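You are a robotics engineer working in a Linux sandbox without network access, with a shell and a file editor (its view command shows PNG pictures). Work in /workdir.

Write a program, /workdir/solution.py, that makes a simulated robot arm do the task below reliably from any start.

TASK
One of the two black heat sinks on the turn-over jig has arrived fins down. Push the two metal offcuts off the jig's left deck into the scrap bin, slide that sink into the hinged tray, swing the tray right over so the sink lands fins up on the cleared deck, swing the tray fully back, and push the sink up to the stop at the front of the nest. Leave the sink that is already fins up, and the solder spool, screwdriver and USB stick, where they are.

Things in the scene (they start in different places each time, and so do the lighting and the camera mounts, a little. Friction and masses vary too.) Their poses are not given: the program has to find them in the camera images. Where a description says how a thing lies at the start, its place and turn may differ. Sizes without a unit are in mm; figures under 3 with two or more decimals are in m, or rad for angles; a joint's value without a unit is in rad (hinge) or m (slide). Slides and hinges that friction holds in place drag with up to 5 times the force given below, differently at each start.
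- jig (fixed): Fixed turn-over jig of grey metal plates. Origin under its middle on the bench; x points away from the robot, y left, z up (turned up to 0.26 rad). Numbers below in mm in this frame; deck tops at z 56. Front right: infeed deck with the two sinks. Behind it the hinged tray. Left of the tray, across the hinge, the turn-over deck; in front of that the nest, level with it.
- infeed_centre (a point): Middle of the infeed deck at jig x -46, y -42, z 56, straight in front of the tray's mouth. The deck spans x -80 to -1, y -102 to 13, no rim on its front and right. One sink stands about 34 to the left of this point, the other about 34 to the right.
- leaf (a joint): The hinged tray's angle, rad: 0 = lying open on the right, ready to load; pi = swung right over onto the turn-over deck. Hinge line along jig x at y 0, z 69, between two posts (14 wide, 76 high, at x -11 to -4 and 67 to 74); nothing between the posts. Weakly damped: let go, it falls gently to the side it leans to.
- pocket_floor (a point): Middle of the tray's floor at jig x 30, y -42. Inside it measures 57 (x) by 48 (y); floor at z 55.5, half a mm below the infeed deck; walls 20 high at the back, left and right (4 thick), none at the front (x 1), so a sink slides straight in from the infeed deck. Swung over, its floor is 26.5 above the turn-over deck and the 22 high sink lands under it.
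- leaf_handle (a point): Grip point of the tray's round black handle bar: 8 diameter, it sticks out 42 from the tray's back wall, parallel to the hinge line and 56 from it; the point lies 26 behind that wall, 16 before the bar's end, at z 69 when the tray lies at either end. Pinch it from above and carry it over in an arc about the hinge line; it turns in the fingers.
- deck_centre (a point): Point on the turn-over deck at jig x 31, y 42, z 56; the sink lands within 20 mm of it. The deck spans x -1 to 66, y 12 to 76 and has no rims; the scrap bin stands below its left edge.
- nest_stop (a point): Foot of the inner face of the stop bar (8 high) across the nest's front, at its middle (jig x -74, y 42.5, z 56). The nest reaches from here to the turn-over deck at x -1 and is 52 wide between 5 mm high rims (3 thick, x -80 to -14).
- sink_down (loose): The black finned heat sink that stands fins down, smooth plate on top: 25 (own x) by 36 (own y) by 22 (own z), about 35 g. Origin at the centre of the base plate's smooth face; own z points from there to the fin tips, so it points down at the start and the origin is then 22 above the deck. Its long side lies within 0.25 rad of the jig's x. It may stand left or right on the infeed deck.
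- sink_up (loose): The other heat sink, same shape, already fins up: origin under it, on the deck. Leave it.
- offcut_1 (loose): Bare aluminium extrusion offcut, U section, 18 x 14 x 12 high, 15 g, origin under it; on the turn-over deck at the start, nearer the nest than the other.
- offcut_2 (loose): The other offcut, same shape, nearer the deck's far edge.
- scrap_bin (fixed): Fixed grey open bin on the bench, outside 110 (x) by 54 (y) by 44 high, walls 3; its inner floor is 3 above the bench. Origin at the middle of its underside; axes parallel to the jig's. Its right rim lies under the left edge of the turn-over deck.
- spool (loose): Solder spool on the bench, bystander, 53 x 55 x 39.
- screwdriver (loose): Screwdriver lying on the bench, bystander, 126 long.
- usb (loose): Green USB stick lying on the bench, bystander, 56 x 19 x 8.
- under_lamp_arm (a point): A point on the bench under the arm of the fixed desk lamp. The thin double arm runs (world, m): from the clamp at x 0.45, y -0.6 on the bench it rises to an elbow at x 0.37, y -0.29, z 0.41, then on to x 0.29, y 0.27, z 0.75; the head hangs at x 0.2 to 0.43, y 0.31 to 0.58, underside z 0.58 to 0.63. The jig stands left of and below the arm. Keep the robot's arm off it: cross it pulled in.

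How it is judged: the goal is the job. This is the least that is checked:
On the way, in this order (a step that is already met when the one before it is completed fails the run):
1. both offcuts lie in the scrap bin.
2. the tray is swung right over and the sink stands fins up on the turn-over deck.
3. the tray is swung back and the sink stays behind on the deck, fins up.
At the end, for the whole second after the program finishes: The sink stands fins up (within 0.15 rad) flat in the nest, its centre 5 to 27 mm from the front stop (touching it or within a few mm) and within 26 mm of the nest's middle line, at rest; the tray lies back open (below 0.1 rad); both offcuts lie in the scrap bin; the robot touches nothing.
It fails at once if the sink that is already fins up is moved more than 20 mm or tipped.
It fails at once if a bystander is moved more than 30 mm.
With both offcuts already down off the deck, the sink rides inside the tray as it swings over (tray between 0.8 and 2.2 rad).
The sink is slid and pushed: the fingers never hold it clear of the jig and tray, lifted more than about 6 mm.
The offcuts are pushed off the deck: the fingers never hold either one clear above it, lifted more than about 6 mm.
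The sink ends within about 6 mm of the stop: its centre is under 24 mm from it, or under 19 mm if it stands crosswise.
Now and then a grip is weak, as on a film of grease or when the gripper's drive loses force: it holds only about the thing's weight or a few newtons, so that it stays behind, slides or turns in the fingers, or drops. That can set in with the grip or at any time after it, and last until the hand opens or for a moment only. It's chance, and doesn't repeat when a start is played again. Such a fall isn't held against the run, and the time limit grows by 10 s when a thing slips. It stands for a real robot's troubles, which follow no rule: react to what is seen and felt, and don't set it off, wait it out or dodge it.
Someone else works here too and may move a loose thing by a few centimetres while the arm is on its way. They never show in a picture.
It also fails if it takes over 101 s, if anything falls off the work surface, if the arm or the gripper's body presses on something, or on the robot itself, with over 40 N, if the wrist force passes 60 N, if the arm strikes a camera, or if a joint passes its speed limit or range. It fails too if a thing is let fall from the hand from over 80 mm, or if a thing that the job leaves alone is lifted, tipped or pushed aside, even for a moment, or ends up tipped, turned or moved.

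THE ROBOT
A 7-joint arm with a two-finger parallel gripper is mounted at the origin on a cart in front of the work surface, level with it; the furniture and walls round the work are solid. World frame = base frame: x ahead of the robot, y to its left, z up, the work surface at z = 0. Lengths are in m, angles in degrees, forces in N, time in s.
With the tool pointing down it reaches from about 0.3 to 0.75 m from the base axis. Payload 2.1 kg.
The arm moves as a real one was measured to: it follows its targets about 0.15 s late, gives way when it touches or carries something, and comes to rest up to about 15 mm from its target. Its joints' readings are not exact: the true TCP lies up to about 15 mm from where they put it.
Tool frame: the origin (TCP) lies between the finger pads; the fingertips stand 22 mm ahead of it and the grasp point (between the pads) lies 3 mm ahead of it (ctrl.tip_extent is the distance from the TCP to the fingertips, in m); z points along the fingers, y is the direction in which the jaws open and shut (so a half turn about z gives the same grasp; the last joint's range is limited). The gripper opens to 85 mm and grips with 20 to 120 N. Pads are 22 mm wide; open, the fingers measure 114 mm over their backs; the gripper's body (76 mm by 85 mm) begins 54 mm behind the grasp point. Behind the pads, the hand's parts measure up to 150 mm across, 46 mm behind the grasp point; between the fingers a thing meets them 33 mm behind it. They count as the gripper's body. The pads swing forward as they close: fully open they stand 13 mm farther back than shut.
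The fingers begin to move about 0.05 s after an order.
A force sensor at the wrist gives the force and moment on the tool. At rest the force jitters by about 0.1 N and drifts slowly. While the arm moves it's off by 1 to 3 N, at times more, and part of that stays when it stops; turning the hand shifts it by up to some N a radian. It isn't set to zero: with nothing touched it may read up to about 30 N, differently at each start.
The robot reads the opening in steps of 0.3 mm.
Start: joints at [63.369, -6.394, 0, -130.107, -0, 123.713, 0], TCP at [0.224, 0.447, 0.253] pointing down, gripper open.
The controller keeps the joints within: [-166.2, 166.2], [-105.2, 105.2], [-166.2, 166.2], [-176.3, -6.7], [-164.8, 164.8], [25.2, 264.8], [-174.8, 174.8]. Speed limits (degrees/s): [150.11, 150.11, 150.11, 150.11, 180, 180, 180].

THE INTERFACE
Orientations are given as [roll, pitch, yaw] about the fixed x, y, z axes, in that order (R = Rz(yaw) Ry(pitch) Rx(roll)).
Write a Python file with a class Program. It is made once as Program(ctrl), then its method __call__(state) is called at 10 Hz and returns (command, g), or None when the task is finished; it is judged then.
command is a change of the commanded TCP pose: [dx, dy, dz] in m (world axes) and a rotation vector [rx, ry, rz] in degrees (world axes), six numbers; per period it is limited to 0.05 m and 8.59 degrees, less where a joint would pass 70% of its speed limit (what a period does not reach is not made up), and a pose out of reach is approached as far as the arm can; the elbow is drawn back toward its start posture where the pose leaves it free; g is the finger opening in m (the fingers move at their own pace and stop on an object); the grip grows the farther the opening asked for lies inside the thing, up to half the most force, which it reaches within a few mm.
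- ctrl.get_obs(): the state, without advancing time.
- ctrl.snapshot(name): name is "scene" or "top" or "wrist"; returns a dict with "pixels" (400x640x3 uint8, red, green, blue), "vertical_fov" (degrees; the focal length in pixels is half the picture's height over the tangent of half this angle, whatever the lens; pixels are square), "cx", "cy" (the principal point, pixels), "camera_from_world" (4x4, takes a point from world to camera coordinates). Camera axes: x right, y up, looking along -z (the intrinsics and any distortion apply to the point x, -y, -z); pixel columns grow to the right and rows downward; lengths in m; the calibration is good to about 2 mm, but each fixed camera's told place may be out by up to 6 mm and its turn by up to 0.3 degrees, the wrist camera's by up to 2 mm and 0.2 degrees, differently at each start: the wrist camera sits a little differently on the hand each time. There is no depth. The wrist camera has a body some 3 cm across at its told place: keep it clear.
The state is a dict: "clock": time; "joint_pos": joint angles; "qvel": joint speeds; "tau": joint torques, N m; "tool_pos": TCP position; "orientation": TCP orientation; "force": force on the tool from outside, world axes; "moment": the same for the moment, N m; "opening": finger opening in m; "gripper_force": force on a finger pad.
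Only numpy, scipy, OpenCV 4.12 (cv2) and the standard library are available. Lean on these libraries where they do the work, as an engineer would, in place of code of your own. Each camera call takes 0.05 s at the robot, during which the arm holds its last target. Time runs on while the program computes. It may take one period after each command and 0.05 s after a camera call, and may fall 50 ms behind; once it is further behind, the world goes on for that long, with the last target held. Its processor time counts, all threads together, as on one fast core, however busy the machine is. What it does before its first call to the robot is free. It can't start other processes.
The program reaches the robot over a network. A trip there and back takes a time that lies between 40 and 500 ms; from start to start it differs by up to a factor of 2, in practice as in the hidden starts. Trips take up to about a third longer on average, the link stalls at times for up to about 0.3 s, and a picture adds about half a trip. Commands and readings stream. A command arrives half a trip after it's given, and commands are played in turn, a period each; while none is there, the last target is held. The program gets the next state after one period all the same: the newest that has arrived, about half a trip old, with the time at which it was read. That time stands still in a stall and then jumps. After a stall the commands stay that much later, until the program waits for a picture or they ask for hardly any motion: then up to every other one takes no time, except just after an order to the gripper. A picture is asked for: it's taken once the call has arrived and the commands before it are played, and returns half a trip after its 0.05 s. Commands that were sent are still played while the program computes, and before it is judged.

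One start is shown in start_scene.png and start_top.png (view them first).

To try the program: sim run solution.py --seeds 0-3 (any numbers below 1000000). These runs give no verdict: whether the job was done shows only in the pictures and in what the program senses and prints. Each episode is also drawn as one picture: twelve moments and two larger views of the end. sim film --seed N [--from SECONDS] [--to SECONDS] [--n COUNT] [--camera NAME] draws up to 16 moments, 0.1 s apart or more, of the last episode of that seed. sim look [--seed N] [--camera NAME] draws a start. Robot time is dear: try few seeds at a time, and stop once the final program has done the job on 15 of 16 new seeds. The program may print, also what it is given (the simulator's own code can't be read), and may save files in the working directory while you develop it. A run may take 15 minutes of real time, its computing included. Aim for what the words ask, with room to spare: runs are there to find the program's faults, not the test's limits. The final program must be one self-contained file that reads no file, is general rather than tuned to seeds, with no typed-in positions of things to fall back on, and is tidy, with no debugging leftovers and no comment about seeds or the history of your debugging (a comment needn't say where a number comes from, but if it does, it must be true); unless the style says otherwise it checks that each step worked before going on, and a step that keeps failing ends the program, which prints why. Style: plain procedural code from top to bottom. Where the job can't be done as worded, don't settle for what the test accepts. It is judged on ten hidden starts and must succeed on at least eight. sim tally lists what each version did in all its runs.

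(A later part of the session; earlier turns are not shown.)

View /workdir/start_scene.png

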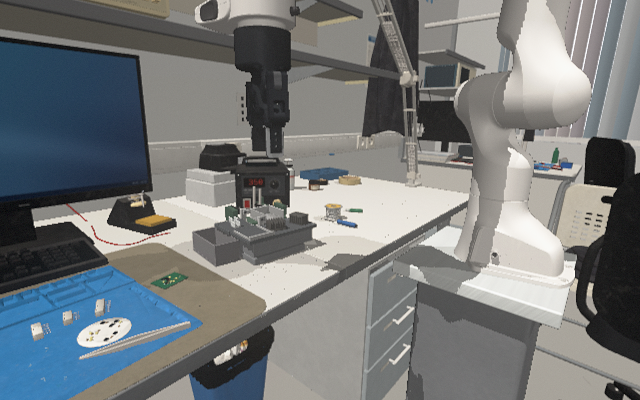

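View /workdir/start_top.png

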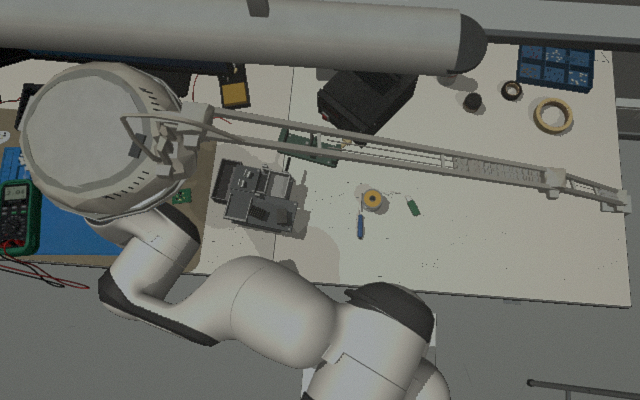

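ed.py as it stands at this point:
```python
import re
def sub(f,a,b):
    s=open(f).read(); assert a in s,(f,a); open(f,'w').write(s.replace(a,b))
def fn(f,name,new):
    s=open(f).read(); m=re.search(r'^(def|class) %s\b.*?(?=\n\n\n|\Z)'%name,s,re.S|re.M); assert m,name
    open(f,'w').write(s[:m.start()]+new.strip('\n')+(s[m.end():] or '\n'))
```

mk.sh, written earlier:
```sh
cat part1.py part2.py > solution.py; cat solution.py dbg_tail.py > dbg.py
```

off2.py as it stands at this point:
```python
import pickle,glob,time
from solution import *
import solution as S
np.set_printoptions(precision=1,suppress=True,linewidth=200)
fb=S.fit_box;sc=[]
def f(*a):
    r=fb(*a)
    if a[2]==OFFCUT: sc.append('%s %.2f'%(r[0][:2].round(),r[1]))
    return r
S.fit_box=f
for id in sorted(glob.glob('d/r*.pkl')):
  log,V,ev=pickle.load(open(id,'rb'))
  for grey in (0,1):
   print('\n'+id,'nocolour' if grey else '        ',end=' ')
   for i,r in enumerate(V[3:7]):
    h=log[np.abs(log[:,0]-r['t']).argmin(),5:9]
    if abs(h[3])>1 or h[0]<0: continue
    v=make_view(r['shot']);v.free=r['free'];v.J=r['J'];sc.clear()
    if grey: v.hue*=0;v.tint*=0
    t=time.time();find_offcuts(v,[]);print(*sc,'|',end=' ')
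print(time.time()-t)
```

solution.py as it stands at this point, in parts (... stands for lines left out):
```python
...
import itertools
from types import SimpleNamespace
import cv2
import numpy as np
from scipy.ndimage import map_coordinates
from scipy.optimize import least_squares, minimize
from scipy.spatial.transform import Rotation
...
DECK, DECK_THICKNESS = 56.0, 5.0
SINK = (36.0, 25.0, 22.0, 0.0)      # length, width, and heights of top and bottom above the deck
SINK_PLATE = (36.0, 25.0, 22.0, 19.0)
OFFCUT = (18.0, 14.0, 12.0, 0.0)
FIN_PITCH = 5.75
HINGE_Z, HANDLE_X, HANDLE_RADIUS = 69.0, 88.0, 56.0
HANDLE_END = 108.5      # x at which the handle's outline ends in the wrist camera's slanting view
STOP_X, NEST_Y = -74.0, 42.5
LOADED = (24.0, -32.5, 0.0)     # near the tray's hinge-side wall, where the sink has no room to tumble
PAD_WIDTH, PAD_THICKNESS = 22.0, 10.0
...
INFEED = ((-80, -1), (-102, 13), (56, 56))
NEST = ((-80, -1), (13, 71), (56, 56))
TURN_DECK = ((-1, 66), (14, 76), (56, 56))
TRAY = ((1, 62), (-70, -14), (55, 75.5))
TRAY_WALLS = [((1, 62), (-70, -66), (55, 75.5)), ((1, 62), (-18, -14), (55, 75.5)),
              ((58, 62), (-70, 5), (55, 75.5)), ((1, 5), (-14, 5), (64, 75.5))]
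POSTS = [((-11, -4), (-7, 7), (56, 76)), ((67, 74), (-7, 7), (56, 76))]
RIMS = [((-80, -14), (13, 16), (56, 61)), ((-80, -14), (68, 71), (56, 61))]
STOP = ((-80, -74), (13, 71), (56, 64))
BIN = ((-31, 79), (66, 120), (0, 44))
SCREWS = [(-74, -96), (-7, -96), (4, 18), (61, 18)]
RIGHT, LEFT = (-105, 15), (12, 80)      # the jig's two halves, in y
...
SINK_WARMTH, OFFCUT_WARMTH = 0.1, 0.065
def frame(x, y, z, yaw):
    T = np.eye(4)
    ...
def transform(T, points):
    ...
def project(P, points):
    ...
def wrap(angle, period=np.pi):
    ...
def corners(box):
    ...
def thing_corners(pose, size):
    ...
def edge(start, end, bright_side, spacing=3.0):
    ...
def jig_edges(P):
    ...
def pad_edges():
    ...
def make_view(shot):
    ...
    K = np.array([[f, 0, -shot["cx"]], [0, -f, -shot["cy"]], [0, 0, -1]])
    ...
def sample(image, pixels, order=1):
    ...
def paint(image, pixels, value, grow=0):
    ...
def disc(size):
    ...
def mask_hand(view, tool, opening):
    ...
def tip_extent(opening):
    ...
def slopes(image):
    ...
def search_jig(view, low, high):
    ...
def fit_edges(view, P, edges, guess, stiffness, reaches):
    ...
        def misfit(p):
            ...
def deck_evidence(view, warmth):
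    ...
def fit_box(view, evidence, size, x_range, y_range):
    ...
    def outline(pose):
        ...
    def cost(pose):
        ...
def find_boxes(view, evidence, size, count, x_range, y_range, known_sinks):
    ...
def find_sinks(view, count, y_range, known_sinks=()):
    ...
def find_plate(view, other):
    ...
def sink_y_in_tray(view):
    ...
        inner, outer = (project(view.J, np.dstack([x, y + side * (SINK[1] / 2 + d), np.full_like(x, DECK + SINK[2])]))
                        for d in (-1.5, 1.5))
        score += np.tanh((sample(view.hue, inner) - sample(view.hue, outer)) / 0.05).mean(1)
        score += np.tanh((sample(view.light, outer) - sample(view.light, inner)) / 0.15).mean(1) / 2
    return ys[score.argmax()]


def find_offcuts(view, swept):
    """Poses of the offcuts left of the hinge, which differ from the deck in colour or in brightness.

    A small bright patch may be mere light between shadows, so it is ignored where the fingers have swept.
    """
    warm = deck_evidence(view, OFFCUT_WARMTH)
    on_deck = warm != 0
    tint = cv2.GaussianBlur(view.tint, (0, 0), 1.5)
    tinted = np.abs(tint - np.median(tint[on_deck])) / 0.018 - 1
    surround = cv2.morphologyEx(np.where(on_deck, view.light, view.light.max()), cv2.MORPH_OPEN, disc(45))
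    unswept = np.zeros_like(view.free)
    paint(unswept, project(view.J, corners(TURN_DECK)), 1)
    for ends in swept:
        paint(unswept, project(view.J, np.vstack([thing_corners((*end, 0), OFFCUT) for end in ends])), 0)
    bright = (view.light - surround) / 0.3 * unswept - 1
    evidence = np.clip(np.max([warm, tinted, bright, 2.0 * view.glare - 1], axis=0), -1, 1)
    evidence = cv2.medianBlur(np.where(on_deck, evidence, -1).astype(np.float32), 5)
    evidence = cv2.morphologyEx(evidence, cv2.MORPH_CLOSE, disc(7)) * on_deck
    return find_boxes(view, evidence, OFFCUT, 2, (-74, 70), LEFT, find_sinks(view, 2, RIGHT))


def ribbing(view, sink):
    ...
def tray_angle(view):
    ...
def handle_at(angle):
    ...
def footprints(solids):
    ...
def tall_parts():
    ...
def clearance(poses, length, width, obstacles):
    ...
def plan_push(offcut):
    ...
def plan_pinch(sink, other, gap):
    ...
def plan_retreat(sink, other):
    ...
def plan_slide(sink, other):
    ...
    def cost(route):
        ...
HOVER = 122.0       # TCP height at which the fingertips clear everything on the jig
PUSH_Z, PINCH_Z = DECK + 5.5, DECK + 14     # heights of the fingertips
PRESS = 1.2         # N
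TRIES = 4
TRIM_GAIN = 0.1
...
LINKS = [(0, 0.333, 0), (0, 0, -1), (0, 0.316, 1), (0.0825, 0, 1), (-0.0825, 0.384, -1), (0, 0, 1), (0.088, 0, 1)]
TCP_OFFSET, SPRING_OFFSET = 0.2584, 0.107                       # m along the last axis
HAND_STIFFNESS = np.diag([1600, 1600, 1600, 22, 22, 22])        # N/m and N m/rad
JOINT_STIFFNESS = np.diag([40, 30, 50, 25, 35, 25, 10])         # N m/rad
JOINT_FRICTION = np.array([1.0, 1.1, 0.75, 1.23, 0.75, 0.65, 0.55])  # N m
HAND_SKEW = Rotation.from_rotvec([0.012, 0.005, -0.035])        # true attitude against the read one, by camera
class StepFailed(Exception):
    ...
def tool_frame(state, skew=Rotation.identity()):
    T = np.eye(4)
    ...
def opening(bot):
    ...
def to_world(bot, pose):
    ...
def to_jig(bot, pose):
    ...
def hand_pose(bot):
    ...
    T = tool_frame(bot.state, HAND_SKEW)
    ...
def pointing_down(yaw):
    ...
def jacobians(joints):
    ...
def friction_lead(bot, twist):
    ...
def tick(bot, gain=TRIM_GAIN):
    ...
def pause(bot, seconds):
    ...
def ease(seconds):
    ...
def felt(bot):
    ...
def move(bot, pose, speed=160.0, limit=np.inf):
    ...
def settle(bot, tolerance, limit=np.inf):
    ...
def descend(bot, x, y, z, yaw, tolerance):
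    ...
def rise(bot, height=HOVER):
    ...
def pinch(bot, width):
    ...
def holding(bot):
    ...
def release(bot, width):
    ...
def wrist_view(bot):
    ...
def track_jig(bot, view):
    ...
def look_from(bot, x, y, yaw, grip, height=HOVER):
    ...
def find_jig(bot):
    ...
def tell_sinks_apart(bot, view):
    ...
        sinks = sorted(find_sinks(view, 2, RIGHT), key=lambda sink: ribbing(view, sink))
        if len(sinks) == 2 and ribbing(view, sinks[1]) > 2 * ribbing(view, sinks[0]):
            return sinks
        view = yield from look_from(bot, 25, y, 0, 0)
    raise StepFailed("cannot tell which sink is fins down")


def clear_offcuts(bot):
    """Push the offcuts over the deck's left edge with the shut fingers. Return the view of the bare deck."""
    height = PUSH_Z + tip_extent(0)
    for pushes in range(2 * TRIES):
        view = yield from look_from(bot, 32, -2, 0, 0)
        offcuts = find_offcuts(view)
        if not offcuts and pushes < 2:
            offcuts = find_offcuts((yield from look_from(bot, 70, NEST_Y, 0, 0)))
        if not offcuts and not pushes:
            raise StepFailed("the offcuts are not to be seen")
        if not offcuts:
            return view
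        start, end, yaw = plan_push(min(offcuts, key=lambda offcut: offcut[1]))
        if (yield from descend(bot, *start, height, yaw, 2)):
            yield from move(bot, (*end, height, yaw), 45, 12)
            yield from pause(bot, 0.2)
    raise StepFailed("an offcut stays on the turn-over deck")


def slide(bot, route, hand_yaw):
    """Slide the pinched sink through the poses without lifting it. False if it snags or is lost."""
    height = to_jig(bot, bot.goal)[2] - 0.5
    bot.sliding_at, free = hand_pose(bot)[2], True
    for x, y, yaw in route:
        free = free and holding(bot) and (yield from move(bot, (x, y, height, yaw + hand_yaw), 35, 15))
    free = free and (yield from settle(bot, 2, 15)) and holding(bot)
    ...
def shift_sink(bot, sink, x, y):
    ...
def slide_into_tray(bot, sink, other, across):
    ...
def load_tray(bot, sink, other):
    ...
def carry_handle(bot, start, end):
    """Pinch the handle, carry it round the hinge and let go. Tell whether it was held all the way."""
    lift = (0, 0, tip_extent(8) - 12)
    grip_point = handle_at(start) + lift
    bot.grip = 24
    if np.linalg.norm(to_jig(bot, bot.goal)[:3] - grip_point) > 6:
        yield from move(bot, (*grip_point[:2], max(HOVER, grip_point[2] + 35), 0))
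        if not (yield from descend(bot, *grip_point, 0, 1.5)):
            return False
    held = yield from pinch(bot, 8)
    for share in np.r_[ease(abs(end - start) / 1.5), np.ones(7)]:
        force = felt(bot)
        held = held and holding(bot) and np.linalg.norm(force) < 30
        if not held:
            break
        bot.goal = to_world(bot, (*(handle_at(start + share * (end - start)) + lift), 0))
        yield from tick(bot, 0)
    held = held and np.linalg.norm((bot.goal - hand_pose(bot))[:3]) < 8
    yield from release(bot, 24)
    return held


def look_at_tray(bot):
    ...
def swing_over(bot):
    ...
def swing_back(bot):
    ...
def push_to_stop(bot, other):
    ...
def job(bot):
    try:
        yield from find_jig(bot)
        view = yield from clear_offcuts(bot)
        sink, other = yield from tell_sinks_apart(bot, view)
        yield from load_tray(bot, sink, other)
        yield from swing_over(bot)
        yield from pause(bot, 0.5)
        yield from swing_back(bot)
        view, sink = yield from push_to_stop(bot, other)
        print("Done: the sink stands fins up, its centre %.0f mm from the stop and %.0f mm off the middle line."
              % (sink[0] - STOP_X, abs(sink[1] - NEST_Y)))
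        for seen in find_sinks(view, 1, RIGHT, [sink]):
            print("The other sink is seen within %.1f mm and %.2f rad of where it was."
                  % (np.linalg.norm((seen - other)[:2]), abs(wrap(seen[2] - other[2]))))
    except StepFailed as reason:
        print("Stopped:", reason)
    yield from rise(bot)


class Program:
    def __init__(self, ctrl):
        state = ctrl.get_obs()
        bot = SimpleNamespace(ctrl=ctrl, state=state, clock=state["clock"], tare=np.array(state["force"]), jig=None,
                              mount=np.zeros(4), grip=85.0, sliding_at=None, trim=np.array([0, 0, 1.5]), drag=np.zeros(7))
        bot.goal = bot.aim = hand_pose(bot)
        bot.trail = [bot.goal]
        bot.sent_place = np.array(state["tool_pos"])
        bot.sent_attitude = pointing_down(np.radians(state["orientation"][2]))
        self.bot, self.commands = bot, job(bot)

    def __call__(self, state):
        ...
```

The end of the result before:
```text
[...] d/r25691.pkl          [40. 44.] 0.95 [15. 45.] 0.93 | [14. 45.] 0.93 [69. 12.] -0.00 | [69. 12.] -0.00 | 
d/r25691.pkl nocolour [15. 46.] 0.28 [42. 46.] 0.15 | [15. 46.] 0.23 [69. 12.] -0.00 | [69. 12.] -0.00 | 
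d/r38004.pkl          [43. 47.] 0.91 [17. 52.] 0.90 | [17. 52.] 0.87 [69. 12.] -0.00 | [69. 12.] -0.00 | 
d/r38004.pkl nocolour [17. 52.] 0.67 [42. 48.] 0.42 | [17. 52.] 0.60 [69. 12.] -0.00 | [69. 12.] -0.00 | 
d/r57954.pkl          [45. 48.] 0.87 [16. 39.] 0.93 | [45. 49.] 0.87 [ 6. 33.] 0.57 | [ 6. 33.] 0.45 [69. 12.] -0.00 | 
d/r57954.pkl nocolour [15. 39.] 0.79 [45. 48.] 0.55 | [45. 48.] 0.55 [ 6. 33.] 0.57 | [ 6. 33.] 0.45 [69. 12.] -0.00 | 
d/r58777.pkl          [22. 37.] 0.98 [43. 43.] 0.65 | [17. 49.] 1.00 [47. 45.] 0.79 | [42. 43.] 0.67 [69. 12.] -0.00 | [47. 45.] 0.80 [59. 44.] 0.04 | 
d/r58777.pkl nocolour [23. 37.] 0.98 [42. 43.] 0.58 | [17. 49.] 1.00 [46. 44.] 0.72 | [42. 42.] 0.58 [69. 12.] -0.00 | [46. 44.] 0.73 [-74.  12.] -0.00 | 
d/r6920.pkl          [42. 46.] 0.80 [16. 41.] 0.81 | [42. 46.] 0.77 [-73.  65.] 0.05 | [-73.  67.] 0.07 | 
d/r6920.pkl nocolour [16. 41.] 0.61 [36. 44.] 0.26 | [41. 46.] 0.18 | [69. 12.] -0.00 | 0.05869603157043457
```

```bash
cd /workdir; python3 - <<'E'
from ed import *
A,B='part1.py','part2.py'
fn(A,'find_offcuts','''
def find_offcuts(view, swept=None):
    """Poses of the offcuts left of the hinge, which glare or differ from the deck in colour.

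    Given the lanes swept so far, small bright patches outside them count too, though they may be mere light.
    """
    warm = deck_evidence(view, OFFCUT_WARMTH)
    on_deck = warm != 0
    tint = cv2.GaussianBlur(view.tint, (0, 0), 1.5)
    cues = [warm, np.abs(tint - np.median(tint[on_deck])) / 0.018 - 1, 2.0 * view.glare - 1]
    if swept is not None:
        unswept = np.zeros_like(view.free)
        paint(unswept, project(view.J, corners(TURN_DECK)), 1)
        for lane in swept:
            paint(unswept, project(view.J, np.vstack([thing_corners((*end, 0), OFFCUT) for end in lane])), 0)
        surround = cv2.morphologyEx(np.where(on_deck, view.light, view.light.max()), cv2.MORPH_OPEN, disc(45))
        cues.append((view.light - surround) / 0.3 * unswept - 1)
    evidence = np.where(on_deck, np.clip(np.max(cues, axis=0), -1, 1), -1).astype(np.float32)
    evidence = cv2.morphologyEx(cv2.medianBlur(evidence, 5), cv2.MORPH_CLOSE, disc(7)) * on_deck
    return find_boxes(view, evidence, OFFCUT, 2, (-74, 70), LEFT, find_sinks(view, 2, RIGHT))
''')
fn(B,'clear_offcuts','''
def clear_offcuts(bot):
    """Push the offcuts over the deck's left edge with the shut fingers. Return the view of the bare deck."""
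    height = PUSH_Z + tip_extent(0)
    swept, saw_both = [], False
    for _ in range(2 * TRIES):
        view = yield from look_from(bot, 32, -2, 0, 0)
        offcuts = find_offcuts(view)
        saw_both = saw_both or len(offcuts) == 2
        if not offcuts and not (saw_both and len(swept) >= 2):
            offcuts = find_offcuts(view, swept) or find_offcuts((yield from look_from(bot, 70, NEST_Y, 0, 0)), swept)
        if not offcuts and not swept:
            raise StepFailed("the offcuts are not to be seen")
        if not offcuts:
            return view
        start, end, yaw = plan_push(min(offcuts, key=lambda offcut: offcut[1]))
        if (yield from descend(bot, *start, height, yaw, 2)) and (yield from move(bot, (*end, height, yaw), 45, 12)):
            swept.append((start, end))
            yield from pause(bot, 0.2)
    raise StepFailed("an offcut stays on the turn-over deck")
''')
sub(B,"""tare=np.array(state["force"]), jig=None,
                              mount=np.zeros(4), grip=85.0, sliding_at=None, trim""","""tare=np.array(state["force"]),
                              jig=None, mount=np.zeros(4), grip=85.0, sliding_at=None,
                              trim""")
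sub(B,"""        force = felt(bot)
        held = held and holding(bot) and np.linalg.norm(force) < 30""","""        held = held and holding(bot) and np.linalg.norm(felt(bot)) < 30""")
sub('off2.py','find_offcuts(v,[])','find_offcuts(v)');sub('off2.py','in (0,1)','in (0,)')
E
sh mk.sh; python3 off2.py; sim run solution.py --seeds 100; sim run solution.py --seeds 200-205
```

```text

d/r10643.pkl          [45. 51.] 0.51 [18. 47.] 0.45 | [45. 51.] 0.54 [69. 12.] -0.00 | [69. 12.] -0.00 | 
d/r1238.pkl          [17. 49.] 0.58 [42. 44.] 0.45 | [17. 49.] 0.56 [69. 12.] -0.00 | [69. 12.] -0.00 | 
d/r13656.pkl          [42. 49.] 0.72 [18. 49.] 0.72 | [43. 49.] 0.73 [69. 12.] -0.00 | [69. 12.] -0.00 | 
d/r16744.pkl          [18. 39.] 0.54 [45. 42.] 0.53 | [45. 42.] 0.54 [69. 12.] -0.00 | [69. 12.] -0.00 | 
d/r1929.pkl          [44. 54.] 0.46 [17. 44.] 0.49 | [44. 54.] 0.46 [69. 12.] -0.00 | [69. 12.] -0.00 | 
d/r23047.pkl          [18. 51.] 0.87 [45. 42.] 0.79 | [18. 51.] 0.89 [69. 12.] -0.00 | [69. 12.] -0.00 | 
d/r24824.pkl          [15. 54.] 0.83 [42. 40.] 0.80 | [15. 54.] 0.83 [69. 12.] -0.00 | [69. 12.] -0.00 | 
d/r25095.pkl          [17. 42.] 0.90 [45. 56.] 0.82 | [45. 56.] 0.83 [69. 12.] -0.00 | [69. 12.] -0.00 | 
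d/r25691.pkl          [42. 45.] 0.92 [15. 45.] 0.93 | [15. 45.] 0.93 [69. 12.] -0.00 | [69. 12.] -0.00 | 
d/r38004.pkl          [43. 47.] 0.90 [17. 52.] 0.86 | [17. 52.] 0.87 [69. 12.] -0.00 | [69. 12.] -0.00 | 
d/r57954.pkl          [46. 49.] 0.85 [18. 39.] 0.88 | [46. 50.] 0.86 [69. 12.] -0.00 | [69. 12.] -0.00 | 
d/r58777.pkl          [17. 51.] 0.56 [46. 44.] 0.46 | [16. 52.] 0.77 [47. 45.] 0.30 | [46. 44.] 0.44 [69. 12.] -0.00 | [48. 45.] 0.33 [59. 44.] 0.03 | 
d/r6920.pkl          [42. 46.] 0.79 [16. 41.] 0.80 | [42. 46.] 0.76 [-73.  65.] 0.05 | [-73.  67.] 0.07 | 0.05510592460632324
seed 100: ran (55.83 s, 0.59 s of it while the program computed)
  peaks (forces smoothed over 0.04 s; joint_speed as a share of its limit): {'wrist_N': 11.82, 'joint_speed': 0.35}
  printed:
    Done: the sink stands fins up, its centre 17 mm from the stop and 0 mm off the middle line.
    The other sink is seen within 0.7 mm and 0.00 rad of where it was.
seed 100 drawn, picture: /workdir/pics/film_31_100.png
1 run
seed 200: ran (55.18 s, 0.55 s of it while the program computed)
  peaks (forces smoothed over 0.04 s; joint_speed as a share of its limit): {'wrist_N': 12.99, 'joint_speed': 0.35}
  printed:
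    Done: the sink stands fins up, its centre 15 mm from the stop and 6 mm off the middle line.
    The other sink is seen within 0.4 mm and 0.04 rad of where it was.
seed 201: ran (58.2 s, 0.58 s of it while the program computed)
  peaks (forces smoothed over 0.04 s; joint_speed as a share of its limit): {'wrist_N': 12.22, 'joint_speed': 0.4}
  printed:
    Done: the sink stands fins up, its centre 16 mm from the stop and 1 mm off the middle line.
    The other sink is seen within 0.9 mm and 0.02 rad of where it was.
seed 202: ran (54.75 s, 0.56 s of it while the program computed)
  peaks (forces smoothed over 0.04 s; joint_speed as a share of its limit): {'wrist_N': 11.9, 'joint_speed': 0.37}
  printed:
    Done: the sink stands fins up, its centre 17 mm from the stop and 2 mm off the middle line.
    The other sink is seen within 0.6 mm and 0.01 rad of where it was.
seed 203: ran (56.7 s, 0.54 s of it while the program computed)
  peaks (forces smoothed over 0.04 s; joint_speed as a share of its limit): {'wrist_N': 11.79, 'joint_speed': 0.4}
  printed:
    Done: the sink stands fins up, its centre 17 mm from the stop and 1 mm off the middle line.
    The other sink is seen within 0.5 mm and 0.00 rad of where it was.
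seed 204: ran (56.98 s, 0.57 s of it while the program computed)
  peaks (forces smoothed over 0.04 s; joint_speed as a share of its limit): {'wrist_N': 12.83, 'joint_speed': 0.4}
  printed:
    Done: the sink stands fins up, its centre 17 mm from the stop and 6 mm off the middle line.
    The other sink is seen within 0.1 mm and 0.03 rad of where it was.
seed 205: ran (55.78 s, 0.55 s of it while the program computed)
  peaks (forces smoothed over 0.04 s; joint_speed as a share of its limit): {'wrist_N': 11.62, 'joint_speed': 0.4}
  printed:
    Done: the sink stands fins up, its centre 17 mm from the stop and 4 mm off the middle line.
    The other sink is seen within 0.2 mm and 0.01 rad of where it was.
seed 200 drawn, picture: /workdir/pics/film_37_200.png
seed 201 drawn, picture: /workdir/pics/film_37_201.png
seed 202 drawn, picture: /workdir/pics/film_37_202.png
seed 203 drawn, picture: /workdir/pics/film_37_203.png
seed 204 drawn, picture: /workdir/pics/film_37_204.png
seed 205 drawn, picture: /workdir/pics/film_37_205.png
6 run
```

```bash
cd /workdir; sim run solution.py --seeds 206-215 | grep -v drawn; python3 -c "
import cv2,glob,numpy as np
o=[]
for s in range(200,216):
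    I=cv2.imread(sorted(glob.glob(f'pics/film_*_{s}.png'))[-1])[675:,:600];I=cv2.resize(I,(480,360),interpolation=3);cv2.putText(I,str(s),(5,40),0,.8,(0,0,255),2);o.append(I)
cv2.imwrite('d/m.png',np.vstack([np.hstack(o[i:i+4]) for i in (0,4,8,12)]))"
```

View /workdir/d/m.png

```text
seed 206: ran (56.63 s, 0.58 s of it while the program computed)
  peaks (forces smoothed over 0.04 s; joint_speed as a share of its limit): {'wrist_N': 12.7, 'joint_speed': 0.39}
  printed:
    Done: the sink stands fins up, its centre 16 mm from the stop and 6 mm off the middle line.
    The other sink is seen within 0.2 mm and 0.04 rad of where it was.
seed 207: ran (54.92 s, 0.57 s of it while the program computed)
  peaks (forces smoothed over 0.04 s; joint_speed as a share of its limit): {'wrist_N': 12.41, 'joint_speed': 0.4}
  printed:
    Done: the sink stands fins up, its centre 17 mm from the stop and 3 mm off the middle line.
    The other sink is seen within 0.5 mm and 0.03 rad of where it was.
seed 208: ran (63.38 s, 0.57 s of it while the program computed)
  peaks (forces smoothed over 0.04 s; joint_speed as a share of its limit): {'wrist_N': 11.17, 'joint_speed': 0.38}
  printed:
    The sink slipped or snagged; trying again.
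    The sink has moved; following it.
    Done: the sink stands fins up, its centre 16 mm from the stop and 2 mm off the middle line.
    The other sink is seen within 0.5 mm and 0.01 rad of where it was.
seed 209: ran (60.94 s, 0.58 s of it while the program computed)
  peaks (forces smoothed over 0.04 s; joint_speed as a share of its limit): {'wrist_N': 13.08, 'joint_speed': 0.38}
  printed:
    Done: the sink stands fins up, its centre 16 mm from the stop and 2 mm off the middle line.
    The other sink is seen within 0.5 mm and 0.01 rad of where it was.
seed 210: ran (63.69 s, 0.56 s of it while the program computed)
  peaks (forces smoothed over 0.04 s; joint_speed as a share of its limit): {'wrist_N': 12.97, 'joint_speed': 0.39}
  printed:
    Done: the sink stands fins up, its centre 15 mm from the stop and 4 mm off the middle line.
    The other sink is seen within 0.5 mm and 0.02 rad of where it was.
seed 211: ran (65.57 s, 0.53 s of it while the program computed)
  peaks (forces smoothed over 0.04 s; joint_speed as a share of its limit): {'wrist_N': 12.46, 'joint_speed': 0.39}
  printed:
    Done: the sink stands fins up, its centre 16 mm from the stop and 1 mm off the middle line.
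    The other sink is seen within 0.3 mm and 0.03 rad of where it was.
seed 212: ran (53.87 s, 0.57 s of it while the program computed)
  peaks (forces smoothed over 0.04 s; joint_speed as a share of its limit): {'wrist_N': 12.16, 'joint_speed': 0.38}
  printed:
    Done: the sink stands fins up, its centre 17 mm from the stop and 5 mm off the middle line.
    The other sink is seen within 0.4 mm and 0.01 rad of where it was.
seed 213: ran (57.79 s, 0.53 s of it while the program computed)
  peaks (forces smoothed over 0.04 s; joint_speed as a share of its limit): {'wrist_N': 12.06, 'joint_speed': 0.37}
  printed:
    Done: the sink stands fins up, its centre 15 mm from the stop and 1 mm off the middle line.
    The other sink is seen within 0.5 mm and 0.00 rad of where it was.
seed 214: ran (57.33 s, 0.58 s of it while the program computed)
  peaks (forces smoothed over 0.04 s; joint_speed as a share of its limit): {'wrist_N': 12.55, 'joint_speed': 0.39}
  printed:
    Done: the sink stands fins up, its centre 16 mm from the stop and 5 mm off the middle line.
    The other sink is seen within 0.3 mm and 0.00 rad of where it was.
seed 215: ran (64.18 s, 0.54 s of it while the program computed)
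  peaks (forces smoothed over 0.04 s; joint_speed as a share of its limit): {'wrist_N': 12.0, 'joint_speed': 0.38}
  printed:
    Done: the sink stands fins up, its centre 16 mm from the stop and 3 mm off the middle line.
    The other sink is seen within 0.5 mm and 0.01 rad of where it was.
10 run
```

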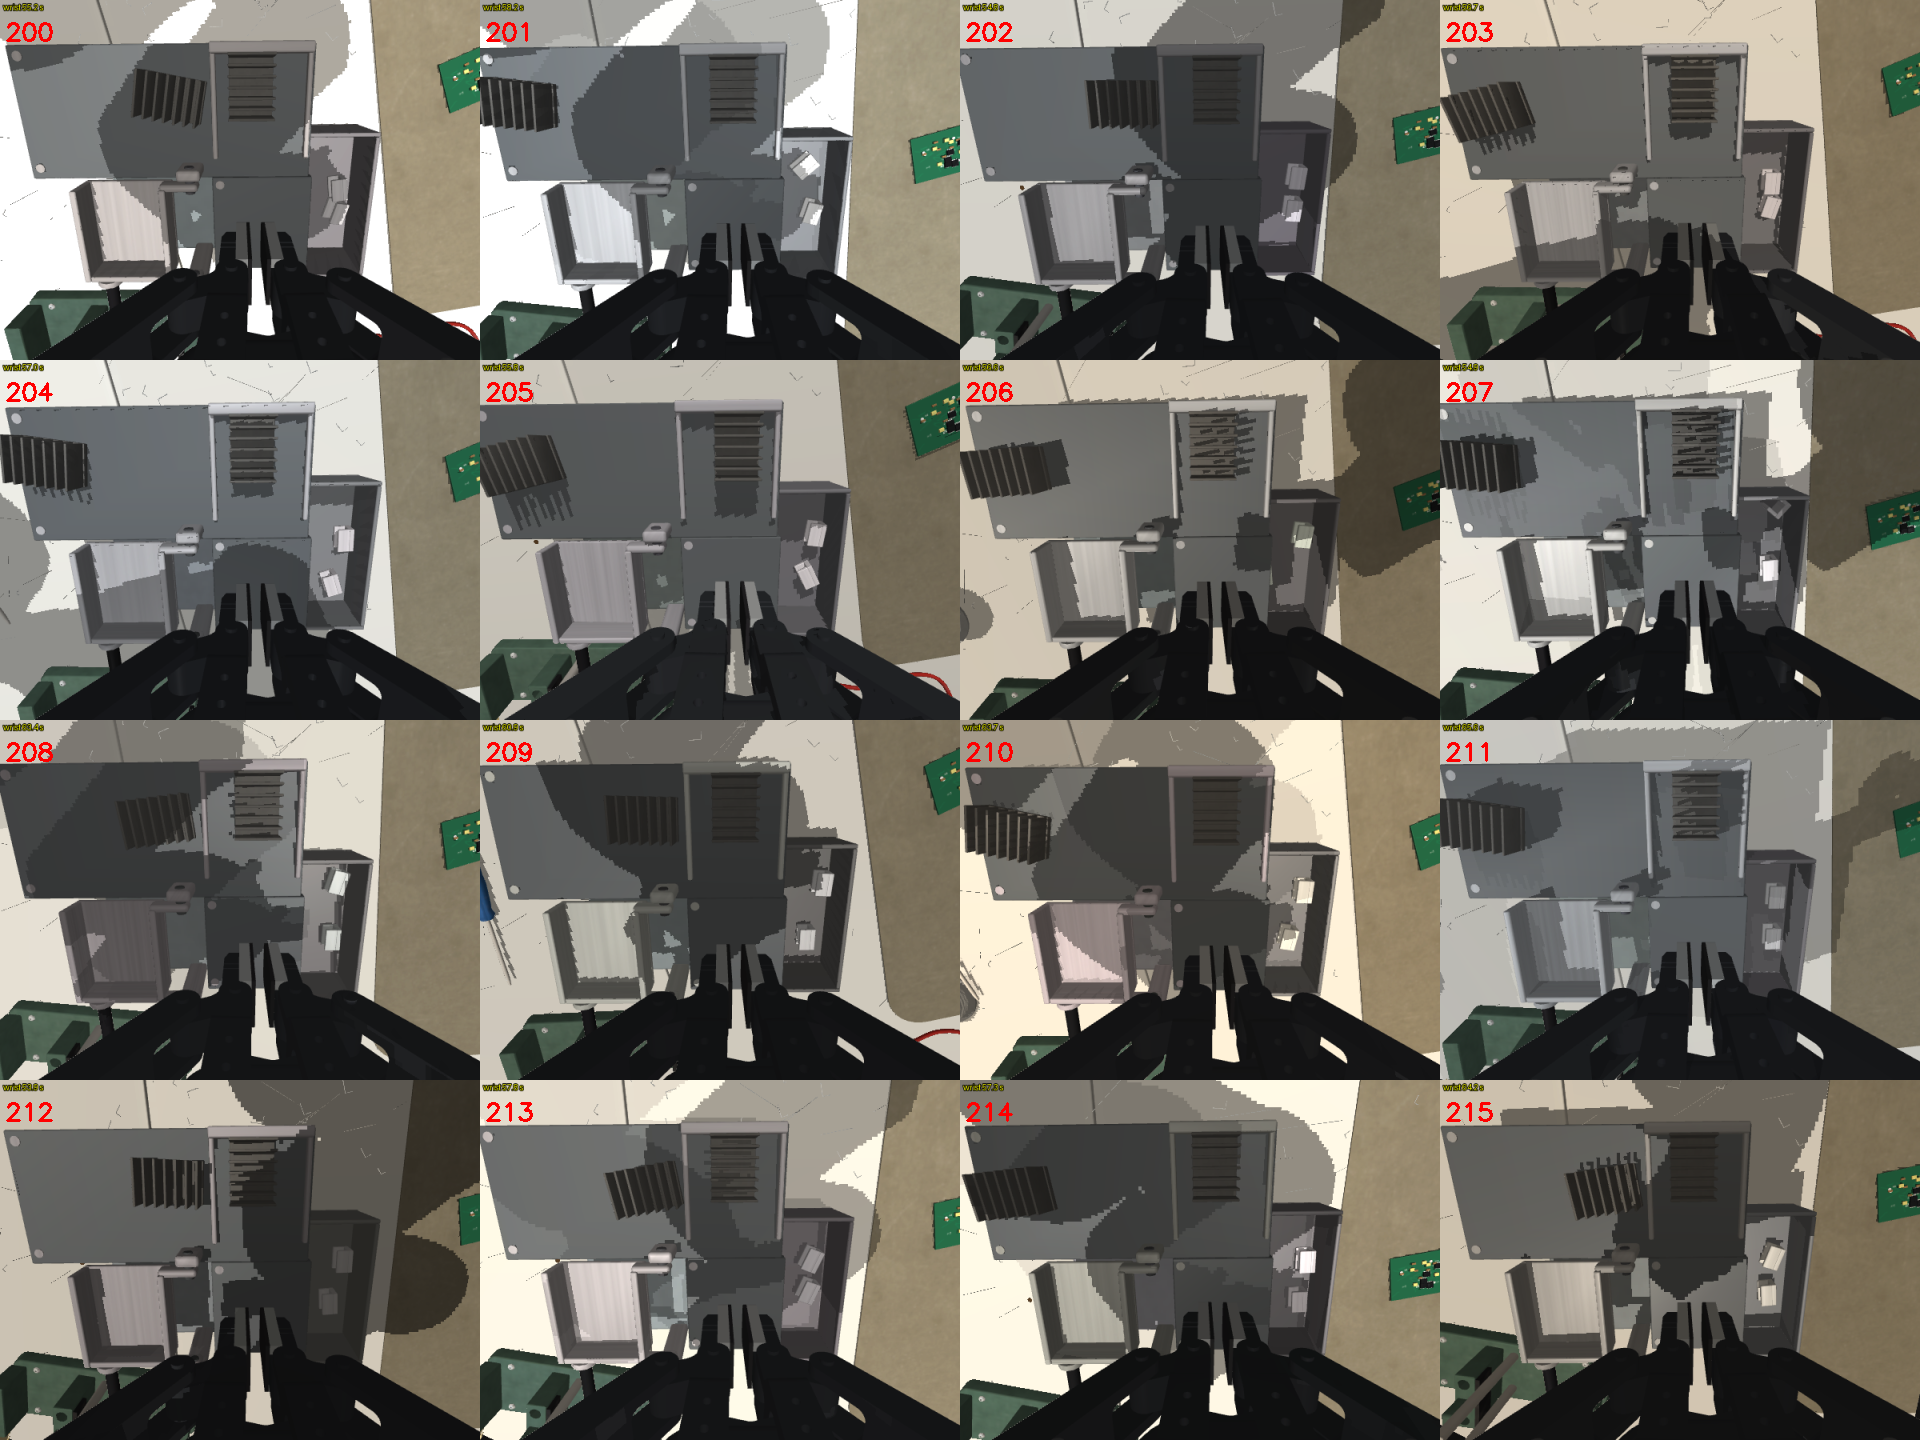

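```bash
cd /workdir; cp $(sim film --seed 206 --from 6 --to 19 --n 16 --camera wrist | awk '{print $2}') d/a.png; cp $(sim film --seed 208 --from 17 --to 28 --n 8 --camera wrist | awk '{print $2}') d/b.png; sim tally
```

View /workdir/d/a.png

View /workdir/d/b.png

```text
versions 1-1: 1 runs
version 2, p1.py: 3 runs, on seeds 0-2; peak wrist force 1 N, highest fall 0 mm, largest shift of a thing to be left alone 0 mm
version 3, dbg.py: 1 runs, on seeds 0; peak wrist force 38 N, highest fall 30 mm, largest shift of a thing to be left alone 0 mm
version 4, dbg.py: 1 runs, on seeds 0; peak wrist force 11 N, highest fall 29 mm, largest shift of a thing to be left alone 0 mm
version 5, dbg.py: 4 runs, on seeds 1-4; peak wrist force 13 N, highest fall 31 mm, largest shift of a thing to be left alone 0 mm
version 6, dbg.py: 5 runs, on seeds 4-8; peak wrist force 14 N, highest fall 28 mm, largest shift of a thing to be left alone 0 mm
version 7, dbg.py: 3 runs, on seeds 9-11; peak wrist force 21 N, highest fall 27 mm, largest shift of a thing to be left alone 0 mm
version 8, dbg2.py: 2 runs, on seeds 3-4; peak wrist force 13 N, highest fall 26 mm, largest shift of a thing to be left alone 0 mm
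version 9, dbg.py: 1 runs, on seeds 9; peak wrist force 11 N, highest fall 21 mm, largest shift of a thing to be left alone 0 mm
version 10, dbg2.py: 2 runs, on seeds 3-4; peak wrist force 12 N, highest fall 25 mm, largest shift of a thing to be left alone 0 mm
version 11, solution.py: 6 runs, on seeds 100-105; peak wrist force 12 N, highest fall 29 mm, largest shift of a thing to be left alone 0 mm
version 12, dbg.py: 1 runs, on seeds 100; peak wrist force 12 N, highest fall 20 mm, largest shift of a thing to be left alone 0 mm
version 13, solution.py as it stands: 17 runs, on seeds 100,200-215; peak wrist force 13 N, highest fall 29 mm, largest shift of a thing to be left alone 0 mm
```

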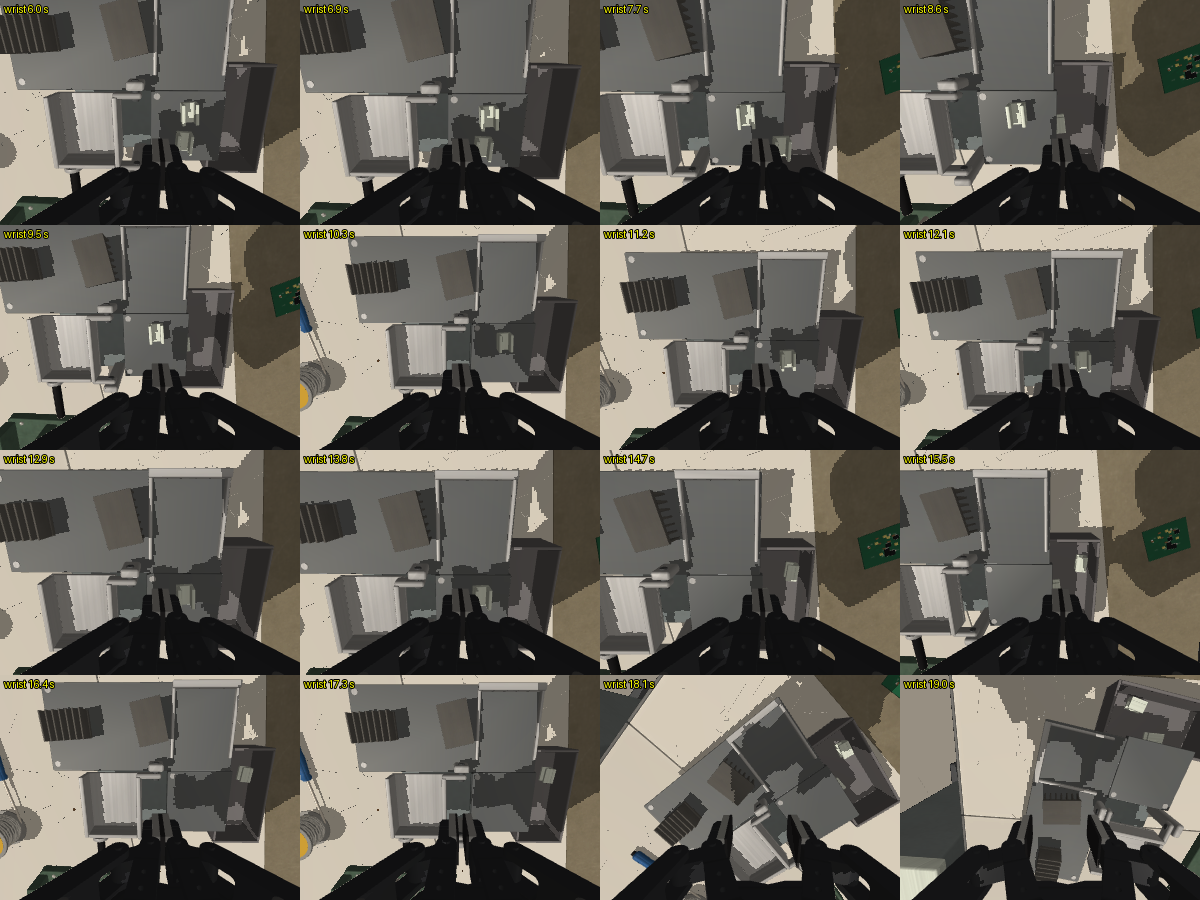

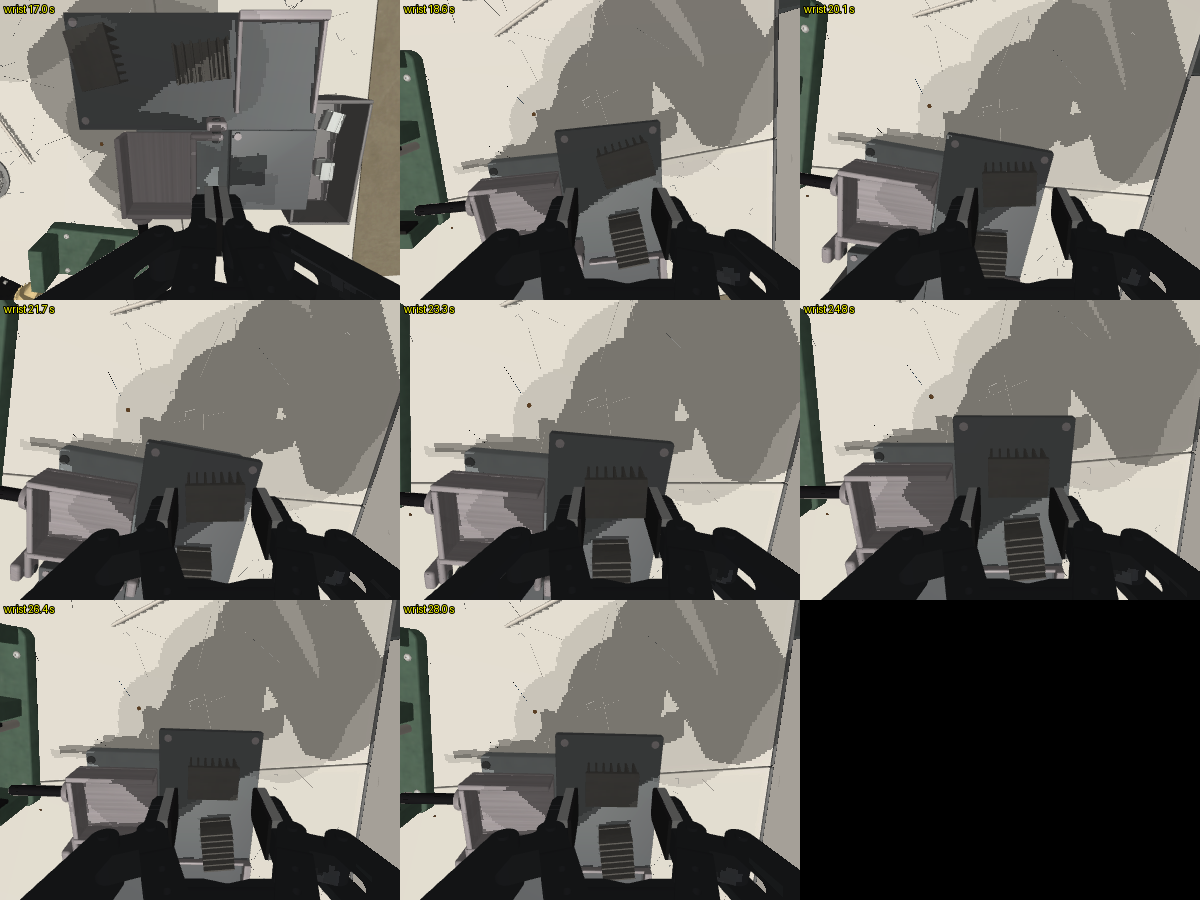

